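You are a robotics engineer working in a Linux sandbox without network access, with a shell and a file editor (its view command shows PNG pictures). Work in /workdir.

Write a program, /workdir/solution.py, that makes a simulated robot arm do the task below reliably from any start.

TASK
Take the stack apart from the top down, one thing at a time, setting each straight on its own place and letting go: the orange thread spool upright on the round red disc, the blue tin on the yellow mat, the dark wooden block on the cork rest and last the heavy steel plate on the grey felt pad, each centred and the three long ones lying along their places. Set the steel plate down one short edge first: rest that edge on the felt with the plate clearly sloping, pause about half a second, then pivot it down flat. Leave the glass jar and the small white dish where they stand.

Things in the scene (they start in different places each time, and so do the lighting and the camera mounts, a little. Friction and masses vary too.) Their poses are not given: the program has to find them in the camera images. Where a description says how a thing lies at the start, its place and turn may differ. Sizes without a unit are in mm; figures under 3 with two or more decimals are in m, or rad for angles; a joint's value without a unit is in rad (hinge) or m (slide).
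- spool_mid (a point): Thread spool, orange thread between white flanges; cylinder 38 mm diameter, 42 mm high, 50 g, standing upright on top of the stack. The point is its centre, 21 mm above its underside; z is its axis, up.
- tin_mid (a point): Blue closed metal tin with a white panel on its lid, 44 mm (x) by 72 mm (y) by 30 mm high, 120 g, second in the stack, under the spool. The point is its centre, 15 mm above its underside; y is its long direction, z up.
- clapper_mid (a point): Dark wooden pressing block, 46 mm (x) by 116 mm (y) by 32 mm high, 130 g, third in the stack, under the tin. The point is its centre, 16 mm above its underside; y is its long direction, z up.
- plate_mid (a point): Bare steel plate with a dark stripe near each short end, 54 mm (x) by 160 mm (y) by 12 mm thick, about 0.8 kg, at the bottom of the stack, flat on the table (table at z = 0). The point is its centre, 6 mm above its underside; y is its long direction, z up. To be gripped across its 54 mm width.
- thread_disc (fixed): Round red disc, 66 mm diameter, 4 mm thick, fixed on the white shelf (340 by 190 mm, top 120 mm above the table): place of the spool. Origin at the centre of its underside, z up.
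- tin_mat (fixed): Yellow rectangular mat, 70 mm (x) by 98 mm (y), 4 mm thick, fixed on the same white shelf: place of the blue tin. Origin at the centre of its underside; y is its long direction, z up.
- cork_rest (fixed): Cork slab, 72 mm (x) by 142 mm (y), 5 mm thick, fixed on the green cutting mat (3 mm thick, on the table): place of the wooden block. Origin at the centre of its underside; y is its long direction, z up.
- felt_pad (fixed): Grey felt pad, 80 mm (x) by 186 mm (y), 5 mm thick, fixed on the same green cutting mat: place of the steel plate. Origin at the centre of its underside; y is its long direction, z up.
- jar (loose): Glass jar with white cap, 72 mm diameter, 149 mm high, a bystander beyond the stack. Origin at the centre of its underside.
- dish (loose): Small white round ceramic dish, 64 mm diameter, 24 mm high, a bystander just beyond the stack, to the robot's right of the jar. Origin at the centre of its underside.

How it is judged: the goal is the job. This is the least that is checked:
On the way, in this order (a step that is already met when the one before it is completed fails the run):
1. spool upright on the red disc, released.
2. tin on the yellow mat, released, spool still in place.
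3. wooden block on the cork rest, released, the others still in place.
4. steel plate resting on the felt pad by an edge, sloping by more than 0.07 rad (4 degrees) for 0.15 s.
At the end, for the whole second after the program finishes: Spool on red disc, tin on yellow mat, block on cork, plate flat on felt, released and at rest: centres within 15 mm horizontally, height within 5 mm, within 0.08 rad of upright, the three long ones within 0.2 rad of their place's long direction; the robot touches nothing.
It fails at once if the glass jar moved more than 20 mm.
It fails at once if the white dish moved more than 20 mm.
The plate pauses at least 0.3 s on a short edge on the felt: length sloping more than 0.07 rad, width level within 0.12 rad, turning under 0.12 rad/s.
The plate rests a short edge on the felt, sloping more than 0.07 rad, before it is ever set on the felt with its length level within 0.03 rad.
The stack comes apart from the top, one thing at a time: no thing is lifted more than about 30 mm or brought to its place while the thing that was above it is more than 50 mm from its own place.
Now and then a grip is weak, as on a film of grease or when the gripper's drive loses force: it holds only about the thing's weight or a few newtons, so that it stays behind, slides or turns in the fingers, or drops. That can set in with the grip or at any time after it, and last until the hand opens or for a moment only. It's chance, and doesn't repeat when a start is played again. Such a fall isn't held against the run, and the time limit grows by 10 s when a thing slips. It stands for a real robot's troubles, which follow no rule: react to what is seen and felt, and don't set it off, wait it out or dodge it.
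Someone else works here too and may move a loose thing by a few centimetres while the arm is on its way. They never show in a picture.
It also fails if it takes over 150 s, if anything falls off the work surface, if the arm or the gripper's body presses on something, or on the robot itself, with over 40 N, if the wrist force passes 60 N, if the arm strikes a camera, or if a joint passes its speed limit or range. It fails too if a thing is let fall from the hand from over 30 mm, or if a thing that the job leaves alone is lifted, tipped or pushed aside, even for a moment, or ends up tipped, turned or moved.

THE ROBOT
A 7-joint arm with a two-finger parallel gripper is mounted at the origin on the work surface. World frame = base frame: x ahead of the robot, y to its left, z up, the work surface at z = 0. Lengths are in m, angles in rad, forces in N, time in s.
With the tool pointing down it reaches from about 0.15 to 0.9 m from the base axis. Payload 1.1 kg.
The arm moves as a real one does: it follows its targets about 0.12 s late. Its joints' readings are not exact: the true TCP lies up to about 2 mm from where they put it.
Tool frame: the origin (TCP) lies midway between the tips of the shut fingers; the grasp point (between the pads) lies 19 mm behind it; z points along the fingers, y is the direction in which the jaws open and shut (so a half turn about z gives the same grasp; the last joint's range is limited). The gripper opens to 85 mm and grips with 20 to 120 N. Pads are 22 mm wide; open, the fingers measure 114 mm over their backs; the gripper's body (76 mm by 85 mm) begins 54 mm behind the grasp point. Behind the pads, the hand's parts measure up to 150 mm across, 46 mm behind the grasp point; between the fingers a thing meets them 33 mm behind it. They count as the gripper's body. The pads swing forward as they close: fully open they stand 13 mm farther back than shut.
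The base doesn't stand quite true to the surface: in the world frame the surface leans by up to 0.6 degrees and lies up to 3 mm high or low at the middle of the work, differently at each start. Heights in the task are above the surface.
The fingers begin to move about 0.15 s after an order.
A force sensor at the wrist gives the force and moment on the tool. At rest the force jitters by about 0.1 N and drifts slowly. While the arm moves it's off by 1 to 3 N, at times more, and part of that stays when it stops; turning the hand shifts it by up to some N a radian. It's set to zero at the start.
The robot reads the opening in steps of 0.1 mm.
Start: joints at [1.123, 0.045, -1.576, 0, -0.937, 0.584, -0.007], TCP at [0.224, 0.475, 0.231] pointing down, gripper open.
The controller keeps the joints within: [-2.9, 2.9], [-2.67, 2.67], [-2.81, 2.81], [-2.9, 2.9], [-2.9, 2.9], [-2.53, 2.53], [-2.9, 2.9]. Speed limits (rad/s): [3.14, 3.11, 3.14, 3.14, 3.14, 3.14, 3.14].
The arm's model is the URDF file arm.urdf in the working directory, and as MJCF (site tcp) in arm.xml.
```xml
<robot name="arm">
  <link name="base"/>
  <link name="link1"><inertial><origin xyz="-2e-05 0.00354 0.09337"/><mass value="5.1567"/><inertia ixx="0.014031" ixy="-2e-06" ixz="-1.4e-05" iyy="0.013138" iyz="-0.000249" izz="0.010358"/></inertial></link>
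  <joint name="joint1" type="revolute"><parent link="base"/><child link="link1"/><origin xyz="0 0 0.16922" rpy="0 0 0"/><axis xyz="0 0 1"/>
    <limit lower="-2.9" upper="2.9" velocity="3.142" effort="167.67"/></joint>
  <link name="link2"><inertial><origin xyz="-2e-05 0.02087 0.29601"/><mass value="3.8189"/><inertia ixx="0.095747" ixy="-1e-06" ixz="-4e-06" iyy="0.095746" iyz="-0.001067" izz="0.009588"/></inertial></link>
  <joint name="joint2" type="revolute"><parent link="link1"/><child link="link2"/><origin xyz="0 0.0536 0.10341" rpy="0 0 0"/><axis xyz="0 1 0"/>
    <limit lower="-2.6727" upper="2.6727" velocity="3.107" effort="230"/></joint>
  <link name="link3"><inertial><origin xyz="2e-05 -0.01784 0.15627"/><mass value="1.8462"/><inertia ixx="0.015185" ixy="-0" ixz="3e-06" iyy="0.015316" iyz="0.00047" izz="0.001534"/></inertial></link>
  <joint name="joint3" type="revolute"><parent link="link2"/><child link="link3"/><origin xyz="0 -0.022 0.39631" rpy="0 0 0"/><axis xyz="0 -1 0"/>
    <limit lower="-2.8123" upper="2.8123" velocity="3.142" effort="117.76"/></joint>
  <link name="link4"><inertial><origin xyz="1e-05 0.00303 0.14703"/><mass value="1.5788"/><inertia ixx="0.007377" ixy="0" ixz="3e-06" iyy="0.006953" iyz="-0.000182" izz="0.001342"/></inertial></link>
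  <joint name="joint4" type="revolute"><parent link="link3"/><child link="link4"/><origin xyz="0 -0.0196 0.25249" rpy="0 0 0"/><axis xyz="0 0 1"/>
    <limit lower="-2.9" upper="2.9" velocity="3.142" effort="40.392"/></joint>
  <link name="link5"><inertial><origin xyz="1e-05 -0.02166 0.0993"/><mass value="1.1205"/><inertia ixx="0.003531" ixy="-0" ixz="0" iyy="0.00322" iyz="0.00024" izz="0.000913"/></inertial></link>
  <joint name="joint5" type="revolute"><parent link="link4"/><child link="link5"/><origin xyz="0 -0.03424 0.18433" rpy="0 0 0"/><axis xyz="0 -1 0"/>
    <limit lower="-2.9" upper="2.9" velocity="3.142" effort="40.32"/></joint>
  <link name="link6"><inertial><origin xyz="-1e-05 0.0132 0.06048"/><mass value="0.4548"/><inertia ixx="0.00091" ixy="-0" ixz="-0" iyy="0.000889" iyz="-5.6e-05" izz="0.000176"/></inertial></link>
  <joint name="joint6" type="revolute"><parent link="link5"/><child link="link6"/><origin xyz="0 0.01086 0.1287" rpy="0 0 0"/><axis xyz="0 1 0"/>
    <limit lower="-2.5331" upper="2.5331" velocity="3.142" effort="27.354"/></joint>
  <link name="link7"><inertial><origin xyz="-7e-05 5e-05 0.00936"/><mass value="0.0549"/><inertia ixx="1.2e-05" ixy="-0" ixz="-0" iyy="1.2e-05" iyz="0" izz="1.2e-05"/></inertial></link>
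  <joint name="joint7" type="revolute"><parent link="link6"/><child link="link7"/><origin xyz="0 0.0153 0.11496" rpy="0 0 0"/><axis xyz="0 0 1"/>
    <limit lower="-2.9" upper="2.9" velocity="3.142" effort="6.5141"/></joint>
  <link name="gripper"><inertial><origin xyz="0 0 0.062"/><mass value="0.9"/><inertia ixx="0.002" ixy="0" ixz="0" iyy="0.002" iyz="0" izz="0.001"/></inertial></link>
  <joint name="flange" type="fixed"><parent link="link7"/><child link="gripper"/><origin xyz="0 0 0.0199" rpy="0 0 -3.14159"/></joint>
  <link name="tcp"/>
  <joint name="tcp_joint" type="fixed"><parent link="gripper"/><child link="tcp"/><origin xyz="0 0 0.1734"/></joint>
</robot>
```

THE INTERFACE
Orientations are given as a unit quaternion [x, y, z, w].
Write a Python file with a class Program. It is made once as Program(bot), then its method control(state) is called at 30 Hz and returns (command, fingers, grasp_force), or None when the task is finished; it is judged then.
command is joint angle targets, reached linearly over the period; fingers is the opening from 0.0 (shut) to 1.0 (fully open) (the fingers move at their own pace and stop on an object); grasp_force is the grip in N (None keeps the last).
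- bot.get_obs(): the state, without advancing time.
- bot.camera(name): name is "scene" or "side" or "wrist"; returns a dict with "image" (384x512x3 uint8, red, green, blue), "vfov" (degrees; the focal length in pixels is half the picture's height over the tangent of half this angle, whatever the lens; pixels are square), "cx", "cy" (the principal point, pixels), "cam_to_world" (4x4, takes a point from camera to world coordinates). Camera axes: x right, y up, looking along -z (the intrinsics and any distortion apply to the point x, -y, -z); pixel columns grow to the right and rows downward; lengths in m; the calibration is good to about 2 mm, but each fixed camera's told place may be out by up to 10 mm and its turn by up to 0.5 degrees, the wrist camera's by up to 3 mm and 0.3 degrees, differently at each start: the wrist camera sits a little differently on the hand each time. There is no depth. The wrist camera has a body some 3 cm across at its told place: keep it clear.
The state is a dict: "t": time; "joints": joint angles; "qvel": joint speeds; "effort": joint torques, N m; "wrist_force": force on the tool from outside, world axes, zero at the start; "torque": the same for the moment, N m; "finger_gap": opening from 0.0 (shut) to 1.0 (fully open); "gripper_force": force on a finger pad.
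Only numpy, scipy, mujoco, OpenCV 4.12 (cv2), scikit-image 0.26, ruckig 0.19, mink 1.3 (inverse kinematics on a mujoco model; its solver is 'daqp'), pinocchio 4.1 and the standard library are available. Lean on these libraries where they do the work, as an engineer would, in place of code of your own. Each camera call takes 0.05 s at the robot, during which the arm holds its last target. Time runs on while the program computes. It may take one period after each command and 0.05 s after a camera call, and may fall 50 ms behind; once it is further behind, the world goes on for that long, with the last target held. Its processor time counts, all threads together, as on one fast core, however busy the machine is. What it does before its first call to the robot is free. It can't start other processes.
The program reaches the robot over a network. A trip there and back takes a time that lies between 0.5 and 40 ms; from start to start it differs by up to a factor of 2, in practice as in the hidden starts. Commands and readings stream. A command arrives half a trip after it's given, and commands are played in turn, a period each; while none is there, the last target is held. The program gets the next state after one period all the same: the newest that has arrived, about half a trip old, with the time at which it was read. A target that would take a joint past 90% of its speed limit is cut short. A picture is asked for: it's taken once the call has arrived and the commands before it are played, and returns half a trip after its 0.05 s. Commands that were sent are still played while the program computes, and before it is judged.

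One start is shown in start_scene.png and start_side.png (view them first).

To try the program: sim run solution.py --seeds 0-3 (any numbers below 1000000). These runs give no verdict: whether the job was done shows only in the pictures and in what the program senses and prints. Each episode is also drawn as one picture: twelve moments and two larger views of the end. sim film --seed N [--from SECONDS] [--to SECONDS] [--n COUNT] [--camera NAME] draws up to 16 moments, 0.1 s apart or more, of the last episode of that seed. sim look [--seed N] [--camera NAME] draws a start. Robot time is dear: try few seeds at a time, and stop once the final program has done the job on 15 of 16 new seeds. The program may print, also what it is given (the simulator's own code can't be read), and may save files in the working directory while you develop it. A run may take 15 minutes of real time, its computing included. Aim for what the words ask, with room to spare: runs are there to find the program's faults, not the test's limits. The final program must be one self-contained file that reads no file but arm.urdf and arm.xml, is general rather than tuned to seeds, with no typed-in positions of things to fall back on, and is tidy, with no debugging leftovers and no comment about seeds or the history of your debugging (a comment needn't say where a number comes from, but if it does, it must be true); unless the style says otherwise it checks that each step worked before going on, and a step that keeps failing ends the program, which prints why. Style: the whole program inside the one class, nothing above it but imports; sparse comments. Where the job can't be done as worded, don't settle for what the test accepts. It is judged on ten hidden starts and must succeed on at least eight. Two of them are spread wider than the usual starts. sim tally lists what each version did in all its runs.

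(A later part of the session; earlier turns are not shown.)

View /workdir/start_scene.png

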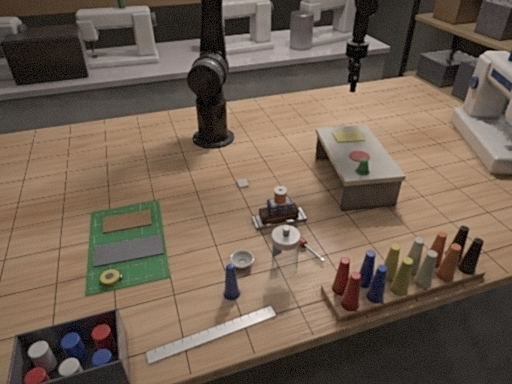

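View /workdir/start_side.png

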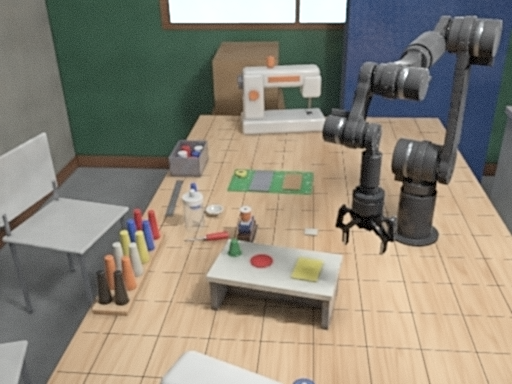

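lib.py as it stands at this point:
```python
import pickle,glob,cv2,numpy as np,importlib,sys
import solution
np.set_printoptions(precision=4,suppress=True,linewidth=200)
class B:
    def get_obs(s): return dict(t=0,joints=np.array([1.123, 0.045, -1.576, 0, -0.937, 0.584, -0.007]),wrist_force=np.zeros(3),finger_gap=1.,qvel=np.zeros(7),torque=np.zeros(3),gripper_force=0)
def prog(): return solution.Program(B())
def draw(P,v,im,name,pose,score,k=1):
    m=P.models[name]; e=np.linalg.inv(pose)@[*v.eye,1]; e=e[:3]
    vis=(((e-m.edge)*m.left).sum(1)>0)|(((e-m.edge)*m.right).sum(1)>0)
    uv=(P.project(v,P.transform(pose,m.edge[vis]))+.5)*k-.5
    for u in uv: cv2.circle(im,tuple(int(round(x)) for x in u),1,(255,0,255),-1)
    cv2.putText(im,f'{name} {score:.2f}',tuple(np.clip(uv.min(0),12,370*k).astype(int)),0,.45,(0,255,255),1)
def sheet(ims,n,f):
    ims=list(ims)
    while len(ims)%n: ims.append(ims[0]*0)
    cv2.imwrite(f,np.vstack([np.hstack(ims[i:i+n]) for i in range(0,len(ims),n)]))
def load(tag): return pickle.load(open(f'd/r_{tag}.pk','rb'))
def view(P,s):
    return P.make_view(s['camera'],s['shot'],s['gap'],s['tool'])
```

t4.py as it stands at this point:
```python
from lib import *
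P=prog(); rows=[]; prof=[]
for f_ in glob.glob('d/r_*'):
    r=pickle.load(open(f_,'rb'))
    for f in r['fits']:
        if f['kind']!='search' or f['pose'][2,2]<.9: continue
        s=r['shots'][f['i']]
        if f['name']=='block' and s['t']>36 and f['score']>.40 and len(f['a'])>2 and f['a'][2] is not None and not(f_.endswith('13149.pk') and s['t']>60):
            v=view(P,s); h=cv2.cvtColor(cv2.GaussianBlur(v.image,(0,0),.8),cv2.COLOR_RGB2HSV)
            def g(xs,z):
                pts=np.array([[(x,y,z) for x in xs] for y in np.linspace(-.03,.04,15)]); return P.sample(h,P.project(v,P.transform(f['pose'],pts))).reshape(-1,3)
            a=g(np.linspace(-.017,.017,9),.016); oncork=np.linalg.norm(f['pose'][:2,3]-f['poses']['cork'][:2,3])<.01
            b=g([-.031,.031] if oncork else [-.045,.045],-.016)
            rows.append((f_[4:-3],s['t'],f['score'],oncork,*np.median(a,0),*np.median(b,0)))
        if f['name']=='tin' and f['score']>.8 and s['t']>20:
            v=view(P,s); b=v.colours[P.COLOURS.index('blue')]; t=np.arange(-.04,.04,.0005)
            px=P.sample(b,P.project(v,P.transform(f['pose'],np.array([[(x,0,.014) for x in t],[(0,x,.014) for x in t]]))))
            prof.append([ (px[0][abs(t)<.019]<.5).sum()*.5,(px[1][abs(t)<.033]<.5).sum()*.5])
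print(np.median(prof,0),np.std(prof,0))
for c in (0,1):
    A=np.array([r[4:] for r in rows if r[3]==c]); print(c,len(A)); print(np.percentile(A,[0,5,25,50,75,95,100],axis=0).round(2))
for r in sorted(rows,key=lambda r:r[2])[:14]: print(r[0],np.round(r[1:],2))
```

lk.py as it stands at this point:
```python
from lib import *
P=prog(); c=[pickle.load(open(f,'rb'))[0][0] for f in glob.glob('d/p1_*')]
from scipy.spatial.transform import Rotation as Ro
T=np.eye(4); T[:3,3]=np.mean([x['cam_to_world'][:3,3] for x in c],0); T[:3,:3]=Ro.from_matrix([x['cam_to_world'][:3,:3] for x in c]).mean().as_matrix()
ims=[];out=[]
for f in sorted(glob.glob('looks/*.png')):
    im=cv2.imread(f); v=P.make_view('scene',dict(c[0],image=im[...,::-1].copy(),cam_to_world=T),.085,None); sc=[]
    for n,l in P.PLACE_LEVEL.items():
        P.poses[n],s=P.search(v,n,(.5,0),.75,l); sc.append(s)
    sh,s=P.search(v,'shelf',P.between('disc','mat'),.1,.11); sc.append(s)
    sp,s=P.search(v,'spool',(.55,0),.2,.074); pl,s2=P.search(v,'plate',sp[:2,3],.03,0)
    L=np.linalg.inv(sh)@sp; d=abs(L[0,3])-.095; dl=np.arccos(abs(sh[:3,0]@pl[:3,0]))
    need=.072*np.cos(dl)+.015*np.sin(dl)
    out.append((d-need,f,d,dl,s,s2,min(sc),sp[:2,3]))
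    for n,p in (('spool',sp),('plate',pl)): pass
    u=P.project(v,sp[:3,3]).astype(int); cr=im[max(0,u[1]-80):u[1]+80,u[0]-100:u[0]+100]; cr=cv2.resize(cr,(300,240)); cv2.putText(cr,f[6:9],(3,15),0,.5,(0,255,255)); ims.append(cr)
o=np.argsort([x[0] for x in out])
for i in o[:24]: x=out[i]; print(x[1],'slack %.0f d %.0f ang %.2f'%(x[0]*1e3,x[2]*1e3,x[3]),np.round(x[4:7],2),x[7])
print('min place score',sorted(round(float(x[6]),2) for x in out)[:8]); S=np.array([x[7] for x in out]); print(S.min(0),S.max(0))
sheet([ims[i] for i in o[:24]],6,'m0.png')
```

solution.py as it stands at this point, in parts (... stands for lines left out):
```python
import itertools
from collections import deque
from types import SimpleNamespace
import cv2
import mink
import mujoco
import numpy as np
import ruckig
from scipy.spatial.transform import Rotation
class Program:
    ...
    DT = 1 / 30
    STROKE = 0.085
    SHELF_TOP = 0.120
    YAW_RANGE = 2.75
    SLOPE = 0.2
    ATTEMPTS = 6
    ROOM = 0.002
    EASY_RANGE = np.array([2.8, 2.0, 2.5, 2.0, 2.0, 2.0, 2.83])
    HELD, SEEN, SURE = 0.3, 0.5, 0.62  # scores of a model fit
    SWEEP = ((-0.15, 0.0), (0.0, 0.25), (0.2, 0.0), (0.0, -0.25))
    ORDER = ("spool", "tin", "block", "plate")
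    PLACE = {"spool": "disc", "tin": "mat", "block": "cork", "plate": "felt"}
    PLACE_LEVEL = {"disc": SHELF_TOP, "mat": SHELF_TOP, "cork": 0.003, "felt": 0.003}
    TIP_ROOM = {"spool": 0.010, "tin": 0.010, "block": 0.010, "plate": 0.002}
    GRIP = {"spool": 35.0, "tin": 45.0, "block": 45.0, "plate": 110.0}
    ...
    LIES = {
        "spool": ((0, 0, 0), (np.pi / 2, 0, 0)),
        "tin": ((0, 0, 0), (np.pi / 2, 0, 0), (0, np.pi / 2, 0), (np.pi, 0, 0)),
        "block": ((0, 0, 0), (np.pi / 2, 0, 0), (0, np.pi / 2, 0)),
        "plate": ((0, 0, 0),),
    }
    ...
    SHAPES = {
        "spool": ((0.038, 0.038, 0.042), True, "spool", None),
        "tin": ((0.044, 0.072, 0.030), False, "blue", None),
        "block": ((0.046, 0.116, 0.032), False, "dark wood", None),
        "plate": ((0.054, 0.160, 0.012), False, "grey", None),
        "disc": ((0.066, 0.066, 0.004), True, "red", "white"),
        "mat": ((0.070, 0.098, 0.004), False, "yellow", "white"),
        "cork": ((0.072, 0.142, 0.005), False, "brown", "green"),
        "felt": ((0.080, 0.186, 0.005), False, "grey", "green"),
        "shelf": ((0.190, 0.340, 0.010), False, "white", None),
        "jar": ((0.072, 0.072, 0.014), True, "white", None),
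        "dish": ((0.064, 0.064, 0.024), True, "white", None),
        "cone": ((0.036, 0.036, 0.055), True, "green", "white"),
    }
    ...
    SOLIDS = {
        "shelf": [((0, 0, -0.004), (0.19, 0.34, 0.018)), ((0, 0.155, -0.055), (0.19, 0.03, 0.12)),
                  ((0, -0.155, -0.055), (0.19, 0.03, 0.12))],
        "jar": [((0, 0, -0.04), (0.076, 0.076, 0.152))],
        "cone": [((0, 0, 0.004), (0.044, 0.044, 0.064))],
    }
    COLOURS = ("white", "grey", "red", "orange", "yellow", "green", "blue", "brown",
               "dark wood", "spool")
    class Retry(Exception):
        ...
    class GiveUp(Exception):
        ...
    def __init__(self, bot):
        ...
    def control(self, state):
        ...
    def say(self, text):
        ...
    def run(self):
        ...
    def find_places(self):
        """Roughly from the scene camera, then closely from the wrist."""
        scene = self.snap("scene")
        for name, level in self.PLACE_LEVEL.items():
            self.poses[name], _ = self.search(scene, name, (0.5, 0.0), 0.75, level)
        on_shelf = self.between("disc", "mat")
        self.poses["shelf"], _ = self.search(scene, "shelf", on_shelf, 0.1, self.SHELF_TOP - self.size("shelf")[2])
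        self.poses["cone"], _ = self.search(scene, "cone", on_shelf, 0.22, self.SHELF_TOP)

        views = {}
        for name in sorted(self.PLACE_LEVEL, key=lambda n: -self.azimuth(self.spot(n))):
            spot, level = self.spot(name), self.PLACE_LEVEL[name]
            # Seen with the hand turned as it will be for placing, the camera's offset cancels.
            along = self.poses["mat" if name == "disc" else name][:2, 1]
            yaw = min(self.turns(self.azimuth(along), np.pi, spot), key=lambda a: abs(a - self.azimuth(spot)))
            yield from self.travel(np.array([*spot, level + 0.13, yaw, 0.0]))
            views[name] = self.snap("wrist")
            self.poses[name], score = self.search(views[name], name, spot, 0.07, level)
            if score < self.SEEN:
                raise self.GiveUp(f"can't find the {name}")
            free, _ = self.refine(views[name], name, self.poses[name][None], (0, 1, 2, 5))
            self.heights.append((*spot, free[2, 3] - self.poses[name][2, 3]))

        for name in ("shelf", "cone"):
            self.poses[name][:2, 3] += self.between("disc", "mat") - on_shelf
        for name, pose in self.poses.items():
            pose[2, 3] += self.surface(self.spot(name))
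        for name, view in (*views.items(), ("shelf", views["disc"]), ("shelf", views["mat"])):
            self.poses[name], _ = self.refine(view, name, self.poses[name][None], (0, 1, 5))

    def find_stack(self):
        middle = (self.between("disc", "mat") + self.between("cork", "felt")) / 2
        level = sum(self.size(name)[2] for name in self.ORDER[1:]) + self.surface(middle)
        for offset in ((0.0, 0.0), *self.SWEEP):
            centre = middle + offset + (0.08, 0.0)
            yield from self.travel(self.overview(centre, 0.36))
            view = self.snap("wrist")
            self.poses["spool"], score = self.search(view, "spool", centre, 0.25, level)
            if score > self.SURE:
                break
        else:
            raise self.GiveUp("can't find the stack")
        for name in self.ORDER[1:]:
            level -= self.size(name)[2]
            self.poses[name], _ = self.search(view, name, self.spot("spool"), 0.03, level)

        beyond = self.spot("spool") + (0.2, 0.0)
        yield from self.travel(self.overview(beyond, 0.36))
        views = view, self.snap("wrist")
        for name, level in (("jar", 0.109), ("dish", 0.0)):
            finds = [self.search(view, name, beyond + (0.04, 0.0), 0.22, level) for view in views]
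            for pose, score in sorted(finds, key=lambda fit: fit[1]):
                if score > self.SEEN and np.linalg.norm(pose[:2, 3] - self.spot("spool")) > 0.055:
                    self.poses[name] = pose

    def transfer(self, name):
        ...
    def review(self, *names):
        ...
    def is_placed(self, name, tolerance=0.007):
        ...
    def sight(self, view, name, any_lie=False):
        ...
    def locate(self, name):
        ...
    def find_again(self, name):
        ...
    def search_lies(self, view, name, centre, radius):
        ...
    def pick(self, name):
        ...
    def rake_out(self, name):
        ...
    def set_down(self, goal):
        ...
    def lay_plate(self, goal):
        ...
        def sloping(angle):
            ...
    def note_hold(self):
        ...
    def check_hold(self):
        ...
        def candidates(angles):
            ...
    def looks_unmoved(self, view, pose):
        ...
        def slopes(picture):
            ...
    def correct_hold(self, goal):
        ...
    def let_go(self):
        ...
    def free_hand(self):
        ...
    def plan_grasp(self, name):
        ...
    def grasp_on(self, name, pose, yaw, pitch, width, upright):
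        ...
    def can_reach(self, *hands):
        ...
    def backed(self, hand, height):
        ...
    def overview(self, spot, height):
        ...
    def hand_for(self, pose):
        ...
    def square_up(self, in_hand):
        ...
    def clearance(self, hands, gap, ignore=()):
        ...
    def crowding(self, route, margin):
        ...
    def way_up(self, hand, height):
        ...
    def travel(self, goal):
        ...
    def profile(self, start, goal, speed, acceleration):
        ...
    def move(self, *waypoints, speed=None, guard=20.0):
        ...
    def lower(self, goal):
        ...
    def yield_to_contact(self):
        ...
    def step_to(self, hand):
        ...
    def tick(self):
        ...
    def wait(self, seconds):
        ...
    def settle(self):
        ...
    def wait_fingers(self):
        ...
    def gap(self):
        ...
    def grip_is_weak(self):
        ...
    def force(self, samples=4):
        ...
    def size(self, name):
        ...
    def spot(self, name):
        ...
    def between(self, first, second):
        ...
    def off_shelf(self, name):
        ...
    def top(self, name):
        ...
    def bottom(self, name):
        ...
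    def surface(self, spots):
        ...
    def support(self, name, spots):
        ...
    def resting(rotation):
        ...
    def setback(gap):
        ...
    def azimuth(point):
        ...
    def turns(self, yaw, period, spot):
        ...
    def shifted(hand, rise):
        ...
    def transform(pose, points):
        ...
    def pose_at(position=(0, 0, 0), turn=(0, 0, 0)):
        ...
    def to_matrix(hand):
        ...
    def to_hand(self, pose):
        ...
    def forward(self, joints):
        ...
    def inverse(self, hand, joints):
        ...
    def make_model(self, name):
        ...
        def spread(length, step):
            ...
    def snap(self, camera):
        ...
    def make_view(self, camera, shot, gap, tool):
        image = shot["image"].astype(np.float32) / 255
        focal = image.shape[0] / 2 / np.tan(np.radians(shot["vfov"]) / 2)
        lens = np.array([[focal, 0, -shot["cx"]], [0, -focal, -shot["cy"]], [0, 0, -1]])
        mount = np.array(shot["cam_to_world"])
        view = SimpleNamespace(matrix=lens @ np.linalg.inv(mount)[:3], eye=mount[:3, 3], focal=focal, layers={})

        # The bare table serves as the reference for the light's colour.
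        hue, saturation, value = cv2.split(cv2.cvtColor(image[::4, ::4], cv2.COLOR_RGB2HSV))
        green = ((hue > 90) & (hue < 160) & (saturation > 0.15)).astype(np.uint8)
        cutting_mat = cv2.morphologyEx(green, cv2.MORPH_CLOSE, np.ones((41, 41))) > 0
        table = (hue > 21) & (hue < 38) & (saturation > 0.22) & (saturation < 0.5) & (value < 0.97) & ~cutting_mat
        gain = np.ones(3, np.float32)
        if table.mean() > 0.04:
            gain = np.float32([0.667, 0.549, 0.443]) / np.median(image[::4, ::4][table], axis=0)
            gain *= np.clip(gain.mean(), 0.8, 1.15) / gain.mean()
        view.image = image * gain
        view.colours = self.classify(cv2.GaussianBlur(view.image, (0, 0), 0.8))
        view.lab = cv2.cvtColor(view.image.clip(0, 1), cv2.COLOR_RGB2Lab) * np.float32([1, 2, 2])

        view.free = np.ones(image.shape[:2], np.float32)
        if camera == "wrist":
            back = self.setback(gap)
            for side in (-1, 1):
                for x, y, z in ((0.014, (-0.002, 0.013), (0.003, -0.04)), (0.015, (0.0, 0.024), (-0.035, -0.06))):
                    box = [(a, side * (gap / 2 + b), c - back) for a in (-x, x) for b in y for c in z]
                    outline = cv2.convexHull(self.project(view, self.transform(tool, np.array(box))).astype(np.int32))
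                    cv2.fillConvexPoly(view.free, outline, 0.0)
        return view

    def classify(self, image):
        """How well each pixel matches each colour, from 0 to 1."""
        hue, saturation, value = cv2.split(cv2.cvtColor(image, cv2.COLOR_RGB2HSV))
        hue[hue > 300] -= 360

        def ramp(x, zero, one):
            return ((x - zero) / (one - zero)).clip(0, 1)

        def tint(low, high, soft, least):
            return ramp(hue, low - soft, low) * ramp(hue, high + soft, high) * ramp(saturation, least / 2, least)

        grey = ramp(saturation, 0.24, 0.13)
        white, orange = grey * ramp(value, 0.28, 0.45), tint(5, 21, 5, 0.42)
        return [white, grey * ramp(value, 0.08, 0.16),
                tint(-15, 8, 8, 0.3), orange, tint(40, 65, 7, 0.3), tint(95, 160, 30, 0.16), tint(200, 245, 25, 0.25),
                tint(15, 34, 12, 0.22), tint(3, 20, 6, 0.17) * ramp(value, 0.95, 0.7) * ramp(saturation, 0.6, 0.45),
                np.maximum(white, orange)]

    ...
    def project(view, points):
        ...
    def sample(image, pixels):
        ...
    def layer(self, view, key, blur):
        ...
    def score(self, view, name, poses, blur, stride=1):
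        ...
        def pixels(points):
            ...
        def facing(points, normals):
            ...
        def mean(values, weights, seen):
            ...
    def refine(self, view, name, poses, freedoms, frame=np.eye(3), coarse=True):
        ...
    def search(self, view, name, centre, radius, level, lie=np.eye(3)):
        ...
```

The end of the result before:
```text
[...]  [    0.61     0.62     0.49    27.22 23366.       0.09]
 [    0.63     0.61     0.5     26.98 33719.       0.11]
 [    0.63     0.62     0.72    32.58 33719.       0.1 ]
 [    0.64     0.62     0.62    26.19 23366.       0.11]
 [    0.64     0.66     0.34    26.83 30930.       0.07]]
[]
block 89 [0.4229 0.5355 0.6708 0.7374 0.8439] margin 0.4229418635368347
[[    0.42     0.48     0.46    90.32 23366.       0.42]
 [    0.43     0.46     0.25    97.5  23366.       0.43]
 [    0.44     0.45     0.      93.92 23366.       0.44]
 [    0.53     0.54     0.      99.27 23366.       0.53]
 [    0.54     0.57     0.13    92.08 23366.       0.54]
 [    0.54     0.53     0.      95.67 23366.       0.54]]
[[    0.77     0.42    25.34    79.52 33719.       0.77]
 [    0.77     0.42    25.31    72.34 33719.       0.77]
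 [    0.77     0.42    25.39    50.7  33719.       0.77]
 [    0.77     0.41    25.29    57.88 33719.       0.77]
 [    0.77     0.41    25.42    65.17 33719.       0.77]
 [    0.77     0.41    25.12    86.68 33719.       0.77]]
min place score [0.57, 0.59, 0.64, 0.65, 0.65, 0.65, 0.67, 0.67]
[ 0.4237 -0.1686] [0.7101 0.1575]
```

```bash
cd /workdir; sed -e "s/cv2.GaussianBlur(v.image,/cv2.GaussianBlur(s['shot']['image'].astype('f')\/255,/" t4.py > t4r.py; python t4r.py | head -24; python t4.py | head -20
```

```text
[31. 57.] [0.4359 0.5843]
0 56
[[ 14.32   0.05   0.33  22.65   0.12   0.48]
 [ 15.54   0.23   0.36  25.63   0.19   0.53]
 [ 16.43   0.28   0.42  28.11   0.28   0.63]
 [ 16.73   0.3    0.46  32.93   0.33   0.69]
 [ 17.08   0.33   0.51  40.76   0.36   0.83]
 [ 18.2    0.37   0.62 129.03   0.38   0.94]
 [ 28.21   0.37   0.76 129.12   0.38   0.94]]
1 25
[[15.59  0.27  0.37 22.49  0.34  0.44]
 [15.67  0.27  0.38 22.69  0.34  0.46]
 [16.47  0.29  0.41 23.61  0.35  0.5 ]
 [17.09  0.32  0.44 27.35  0.36  0.54]
 [18.68  0.36  0.46 29.37  0.37  0.61]
 [21.19  0.37  0.49 29.64  0.38  0.69]
 [21.38  0.37  0.56 29.83  0.39  0.75]]
33412 [38.12  0.4   0.   28.21  0.05  0.76 26.55  0.34  0.48]
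33719 [57.88  0.41  0.   16.2   0.28  0.62 40.02  0.22  0.94]
33719 [86.68  0.41  0.   16.2   0.28  0.62 40.01  0.22  0.94]
33719 [65.17  0.41  0.   16.16  0.28  0.62 39.87  0.22  0.94]
33719 [50.7   0.42  0.   16.15  0.28  0.62 39.97  0.22  0.94]
33719 [72.34  0.42  0.   16.18  0.28  0.62 39.92  0.22  0.94]
33719 [79.52  0.42  0.   16.22  0.28  0.62 40.04  0.22  0.94]
[31. 57.] [0.4359 0.5843]
0 56
[[ 11.95   0.06   0.29  21.58   0.15   0.42]
 [ 13.54   0.24   0.31  25.66   0.22   0.45]
 [ 14.65   0.3    0.35  27.78   0.31   0.5 ]
 [ 15.15   0.32   0.37  28.59   0.33   0.64]
 [ 16.81   0.33   0.46  55.17   0.35   0.75]
 [ 19.83   0.38   0.74 129.1    0.38   1.12]
 [ 34.9    0.39   0.74 167.96   0.38   1.12]]
1 25
[[ 9.38  0.27  0.32 20.12  0.33  0.39]
 [10.72  0.28  0.33 20.43  0.33  0.39]
 [14.72  0.3   0.34 22.96  0.35  0.42]
 [16.55  0.33  0.36 25.57  0.36  0.47]
 [18.94  0.35  0.38 30.24  0.37  0.52]
 [22.03  0.36  0.42 30.83  0.39  0.56]
 [22.23  0.38  0.45 30.85  0.42  0.62]]
33412 [38.12  0.4   0.   34.9   0.06  0.72 27.49  0.34  0.46]
33719 [57.88  0.41  0.   15.09  0.32  0.74 32.95  0.27  1.12]
33719 [86.68  0.41  0.   15.08  0.32  0.74 32.83  0.27  1.12]
```

```bash
cd /workdir; python - <<'E'
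s=open('solution.py').read()
def rep(a,b):
    global s
    assert s.count(a)==1,(a,s.count(a)); s=s.replace(a,b)
a=s.index("        # The bare table serves"); b=s.index("        view.free = ")
s=s[:a].rstrip()+'''
        view.colours = self.classify(cv2.GaussianBlur(image, (0, 0), 0.8))
        view.lab = cv2.cvtColor(image, cv2.COLOR_RGB2Lab) * np.float32([1, 2, 2])

'''+s[b:]
rep("tint(3, 20, 6, 0.17) * ramp(value, 0.95, 0.7)","tint(6, 21, 5, 0.17) * ramp(value, 0.85, 0.62)")
open('solution.py','w').write(s)
E
cat > t6.py <<'E'
from lib import *
P=prog(); res={}
for f_ in glob.glob('d/r_*'):
    r=pickle.load(open(f_,'rb'))
    for f in r['fits']:
        s=r['shots'][f['i']]
        if f['kind']!='search' or len(f['a'])<3 or f['a'][2] is None or f['pose'][2,2]<.9 or (f['name'] in ('tin','block','plate') and s['t']<20): continue
        v=view(P,s); p,sc=P.search(v,f['name'],*f['a'])
        res.setdefault(f['name'],[]).append((sc,f['score'],np.linalg.norm(p[:2,3]-f['pose'][:2,3])*1e3,s['t'],int(f_[4:-3])))
for n,v in res.items():
    v=np.array(sorted(v)); print(n,len(v),np.percentile(v[:,0],[0,5,25,50,100]).round(2),v[:3].round(2).tolist(), 'moved', (v[:,2]>3).sum())
E
python t6.py; python lk.py | tail -2
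```

```text
disc 26 [0.83 0.89 0.9  0.93 0.97] [[0.83, 0.84, 0.91, 0.0, 21520.0], [0.89, 0.84, 0.07, 7.83, 30930.0], [0.89, 0.91, 0.0, 7.82, 23366.0]] moved 0
mat 26 [0.67 0.71 0.81 0.84 0.93] [[0.67, 0.84, 0.99, 0.0, 33412.0], [0.69, 0.9, 0.14, 0.0, 23366.0], [0.75, 0.86, 0.0, 0.0, 23597.0]] moved 0
cork 26 [0.73 0.73 0.76 0.82 0.89] [[0.73, 0.78, 1.78, 0.0, 30930.0], [0.73, 0.77, 1.23, 0.0, 33412.0], [0.74, 0.75, 0.0, 0.0, 21520.0]] moved 0
felt 26 [0.76 0.83 0.87 0.89 0.95] [[0.76, 0.8, 1.49, 0.0, 33412.0], [0.82, 0.84, 1.85, 0.0, 23899.0], [0.86, 0.89, 1.12, 0.0, 2541.0]] moved 1
shelf 13 [0.7  0.71 0.73 0.75 0.8 ] [[0.7, 0.76, 0.82, 0.0, 23597.0], [0.72, 0.76, 1.91, 0.0, 51293.0], [0.72, 0.81, 0.28, 0.0, 30930.0]] moved 1
cone 13 [0.45 0.47 0.51 0.55 0.59] [[0.45, 0.5, 1.29, 0.0, 21520.0], [0.49, 0.54, 9.32, 0.0, 33412.0], [0.51, 0.55, 2.12, 0.0, 13149.0]] moved 3
spool 73 [0.49 0.78 0.82 0.84 0.97] [[0.49, 0.48, 0.04, 10.98, 33719.0], [0.78, 0.81, 0.0, 24.6, 23366.0], [0.78, 0.78, 0.0, 14.95, 23366.0]] moved 0
jar 19 [0.39 0.46 0.49 0.75 0.82] [[0.39, 0.39, 0.0, 11.13, 21391.0], [0.46, 0.46, 2.08, 11.4, 23366.0], [0.47, 0.47, 0.0, 12.09, 33719.0]] moved 1
dish 19 [0.49 0.69 0.77 0.86 0.94] [[0.49, 0.47, 2.36, 12.09, 33719.0], [0.71, 0.71, 0.0, 11.4, 23366.0], [0.72, 0.7, 0.03, 12.39, 21391.0]] moved 0
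tin 61 [0.63 0.65 0.74 0.8  0.91] [[0.63, 0.58, 0.39, 27.98, 33719.0], [0.64, 0.65, 0.48, 85.68, 21355.0], [0.64, 0.62, 0.49, 27.22, 23366.0]] moved 0
block 90 [0.52 0.58 0.71 0.76 0.87] [[0.52, 0.48, 0.0, 90.32, 23366.0], [0.52, 0.4, 23.33, 38.12, 33412.0], [0.53, 0.46, 0.14, 97.5, 23366.0]] moved 10
plate 89 [0.44 0.53 0.71 0.78 0.9 ] [[0.44, 0.55, 8.83, 49.25, 13149.0], [0.53, 0.28, 21.02, 60.02, 23597.0], [0.53, 0.29, 27.42, 70.31, 23597.0]] moved 26
min place score [0.5, 0.58, 0.6, 0.6, 0.61, 0.61, 0.62, 0.63]
[ 0.4237 -0.1686] [0.7101 0.1575]
```

```bash
cd /workdir; for s in $(seq 180 259); do f=$(sim look --seed $s | awk '{print $2}'); mv $f looks/$s.png; done; cat > lk2.py <<'E'
exec(open('lk.py').read().split('ims=[]')[0])
out=[]
for f in sorted(glob.glob('looks/*.png')):
    im=cv2.imread(f); v=P.make_view('scene',dict(c[0],image=im[...,::-1].copy(),cam_to_world=T),.085,None); sc={}
    for n,l in P.PLACE_LEVEL.items():
        P.poses[n],sc[n]=P.search(v,n,(.5,0),.75,l)
    P.poses['shelf'],sc['shelf']=P.search(v,'shelf',P.between('disc','mat'),.1,.11)
    P.poses['cone'],s=P.search(v,'cone',P.between('disc','mat'),.22,.12); sc['cone']=s+.2
    for n in sc: draw(P,v,im,n,P.poses[n],sc[n])
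    d=[np.linalg.norm(P.spot(a)-P.spot(b)) for a,b in (('disc','mat'),('cork','felt'),('cone','shelf'))]+[np.linalg.norm(P.between('disc','mat')-P.spot('shelf')),abs(P.poses['mat'][:3,1]@P.poses['shelf'][:3,1])]
    out.append((min(sc.values()),f,im,d))
D=np.array([o[3] for o in out]); print(D.min(0),D.max(0))
out.sort(key=lambda o:o[0]); sheet([o[2] for o in out[:8]],4,'m0.png'); print([o[1] for o in out[:8]])
E
python lk2.py
```

View /workdir/m0.png

```text
[0.11   0.112  0.1194 0.0088 0.0001] [0.1442 0.1349 0.1774 0.046  0.1707]
['looks/247.png', 'looks/248.png', 'looks/176.png', 'looks/135.png', 'looks/172.png', 'looks/256.png', 'looks/118.png', 'looks/160.png']
```

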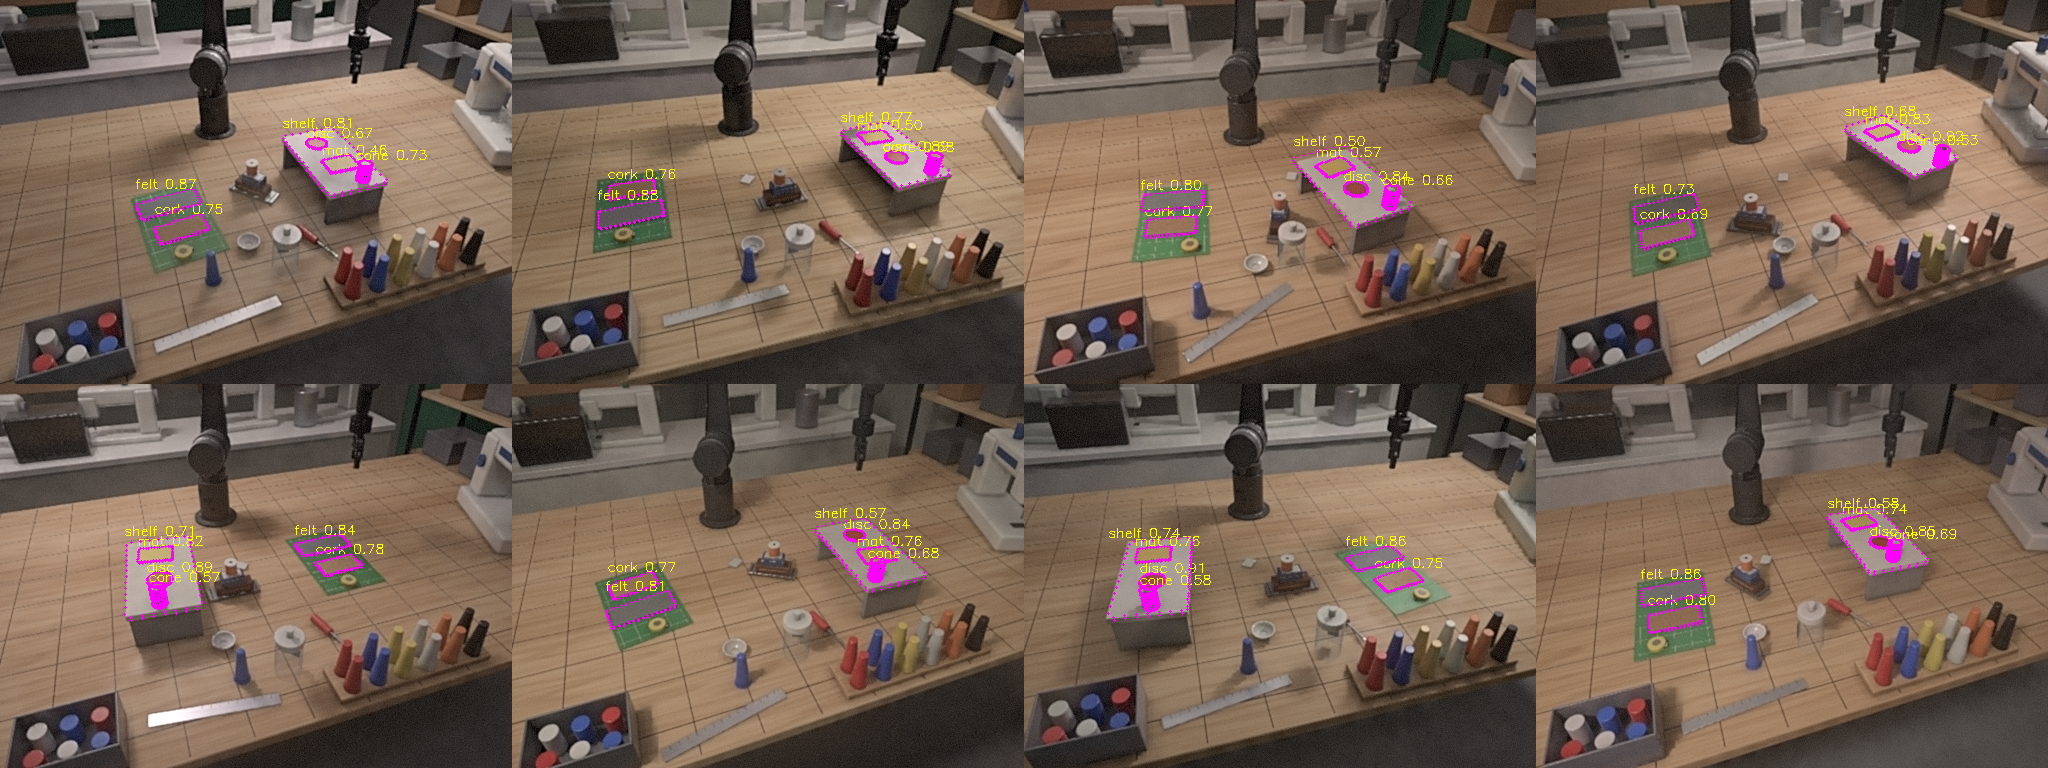

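```bash
cd /workdir; python - <<'E'
s=open('solution.py').read()
def rep(a,b):
    global s
    assert s.count(a)==1,(a,s.count(a)); s=s.replace(a,b)
rep('''        for name, level in self.PLACE_LEVEL.items():
            self.poses[name], _ = self.search(scene, name, (0.5, 0.0), 0.75, level)
''','''        for first, second in (("disc", "mat"), ("felt", "cork")):
            level = self.PLACE_LEVEL[first]
            self.poses[first], _ = self.search(scene, first, (0.5, 0.0), 0.75, level)
            self.poses[second], _ = self.search(scene, second, self.spot(first), 0.25, level)
''')
rep("tint(40, 65, 7, 0.3)","tint(38, 65, 6, 0.27)")
rep("white, orange = grey * ramp(value, 0.28, 0.45)","white, orange = ramp(saturation, 0.26, 0.15) * ramp(value, 0.28, 0.45)")
rep("if score > self.SEEN and np.linalg.norm(pose[:2, 3] - self.spot(\"spool\"))","if score > self.SURE and np.linalg.norm(pose[:2, 3] - self.spot(\"spool\"))")
rep("0.3, 0.5, 0.62","0.3, 0.47, 0.62")
open('solution.py','w').write(s)
E
cat > inject.py <<'E'

Dev = Program
class Program(Dev):
    def pick(s,name):
        s.frm=s.spot(name); return (yield from super().pick(name))
    def control(s,st):
        r=super().control(st)
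        if not hasattr(s,'todo'): s.todo=dict(DROPS); s.until=-1; s.rel=0
        if r is None: return r
        n=s.held
        if n in s.todo:
            to=s.spot(s.PLACE[n])
            if np.linalg.norm(s.hand[:2]-s.frm)>s.todo[n]*np.linalg.norm(to-s.frm):
                del s.todo[n]; s.until=st['t']+.2; s.rel=(s.gap()+.005)/.085; s.say(f'INJECT drop {n} at {s.hand.round(3)}')
        if st['t']<s.until: return r[0],s.rel,r[2]
        return r
E
cat > inj.sh <<'E'
(cat solution.py devtail.py; echo "DROPS=$2"; cat inject.py) > devinj.py; sim run devinj.py --seeds $1
E
sh inj.sh 11,12,13 "dict(spool=.35,tin=.35,block=.4,plate=.5)"
```

```text
seed 11: ran (31.61 s, 2.38 s of it while the program computed)
  peaks (forces smoothed over 0.04 s; joint_speed as a share of its limit): {'wrist_N': 8.71, 'joint_speed': 0.47}
  printed:
    tag 3907
    [ 20.0 s] INJECT drop spool at [0.492 0.12  0.154 1.182 0.   ]
    [ 20.5 s] spool: it slipped out of the fingers
    [ 29.8 s] giving up: the spool is out of reach
seed 12: ran (150.24 s, 3.62 s of it while the program computed)
  peaks (forces smoothed over 0.04 s; joint_speed as a share of its limit): {'wrist_N': 18.33, 'joint_speed': 0.65}
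  printed:
    tag 13444
    [ 19.4 s] hold spool (0.41, 28) slid 18.7 turn 0.13
    [ 19.4 s] spool: it doesn't sit right in the fingers
    [ 26.4 s] INJECT drop spool at [ 0.437 -0.091  0.161 -1.622 -0.   ]
    [ 26.9 s] spool: it slipped out of the fingers
    [ 50.1 s] the spool is in its place
    [ 56.6 s] tin: it slipped out of the fingers
    [ 70.3 s] INJECT drop tin at [ 0.483 -0.095  0.161 -1.912 -0.   ]
    [ 70.8 s] tin: it slipped out of the fingers
    [ 87.5 s] the tin is in its place
    [ 97.0 s] INJECT drop block at [0.439 0.168 0.065 1.065 0.   ]
    [ 97.5 s] block: it slipped out of the fingers
    [113.2 s] the block is in its place
    [122.2 s] INJECT drop plate at [0.488 0.181 0.065 1.127 0.1  ]
    [122.7 s] plate: it slipped out of the fingers
    [143.2 s] the plate is in its place
    [148.7 s] done
seed 13: ran (55.78 s, 5.26 s of it while the program computed)
  peaks (forces smoothed over 0.04 s; joint_speed as a share of its limit): {'wrist_N': 27.89, 'joint_speed': 0.55}
  printed:
    tag 39904
    [ 20.6 s] INJECT drop spool at [ 0.523 -0.015  0.159 -1.614  0.   ]
    [ 21.1 s] spool: it slipped out of the fingers
    [ 41.1 s] spool: the fingers stopped at 0 mm
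    [ 44.2 s] spool: it's no longer there
    [ 53.9 s] giving up: the spool is out of reach
seed 11 drawn, picture: /workdir/pics/film_30_11.png
seed 12 drawn, picture: /workdir/pics/film_30_12.png
seed 13 drawn, picture: /workdir/pics/film_30_13.png
3 run
```

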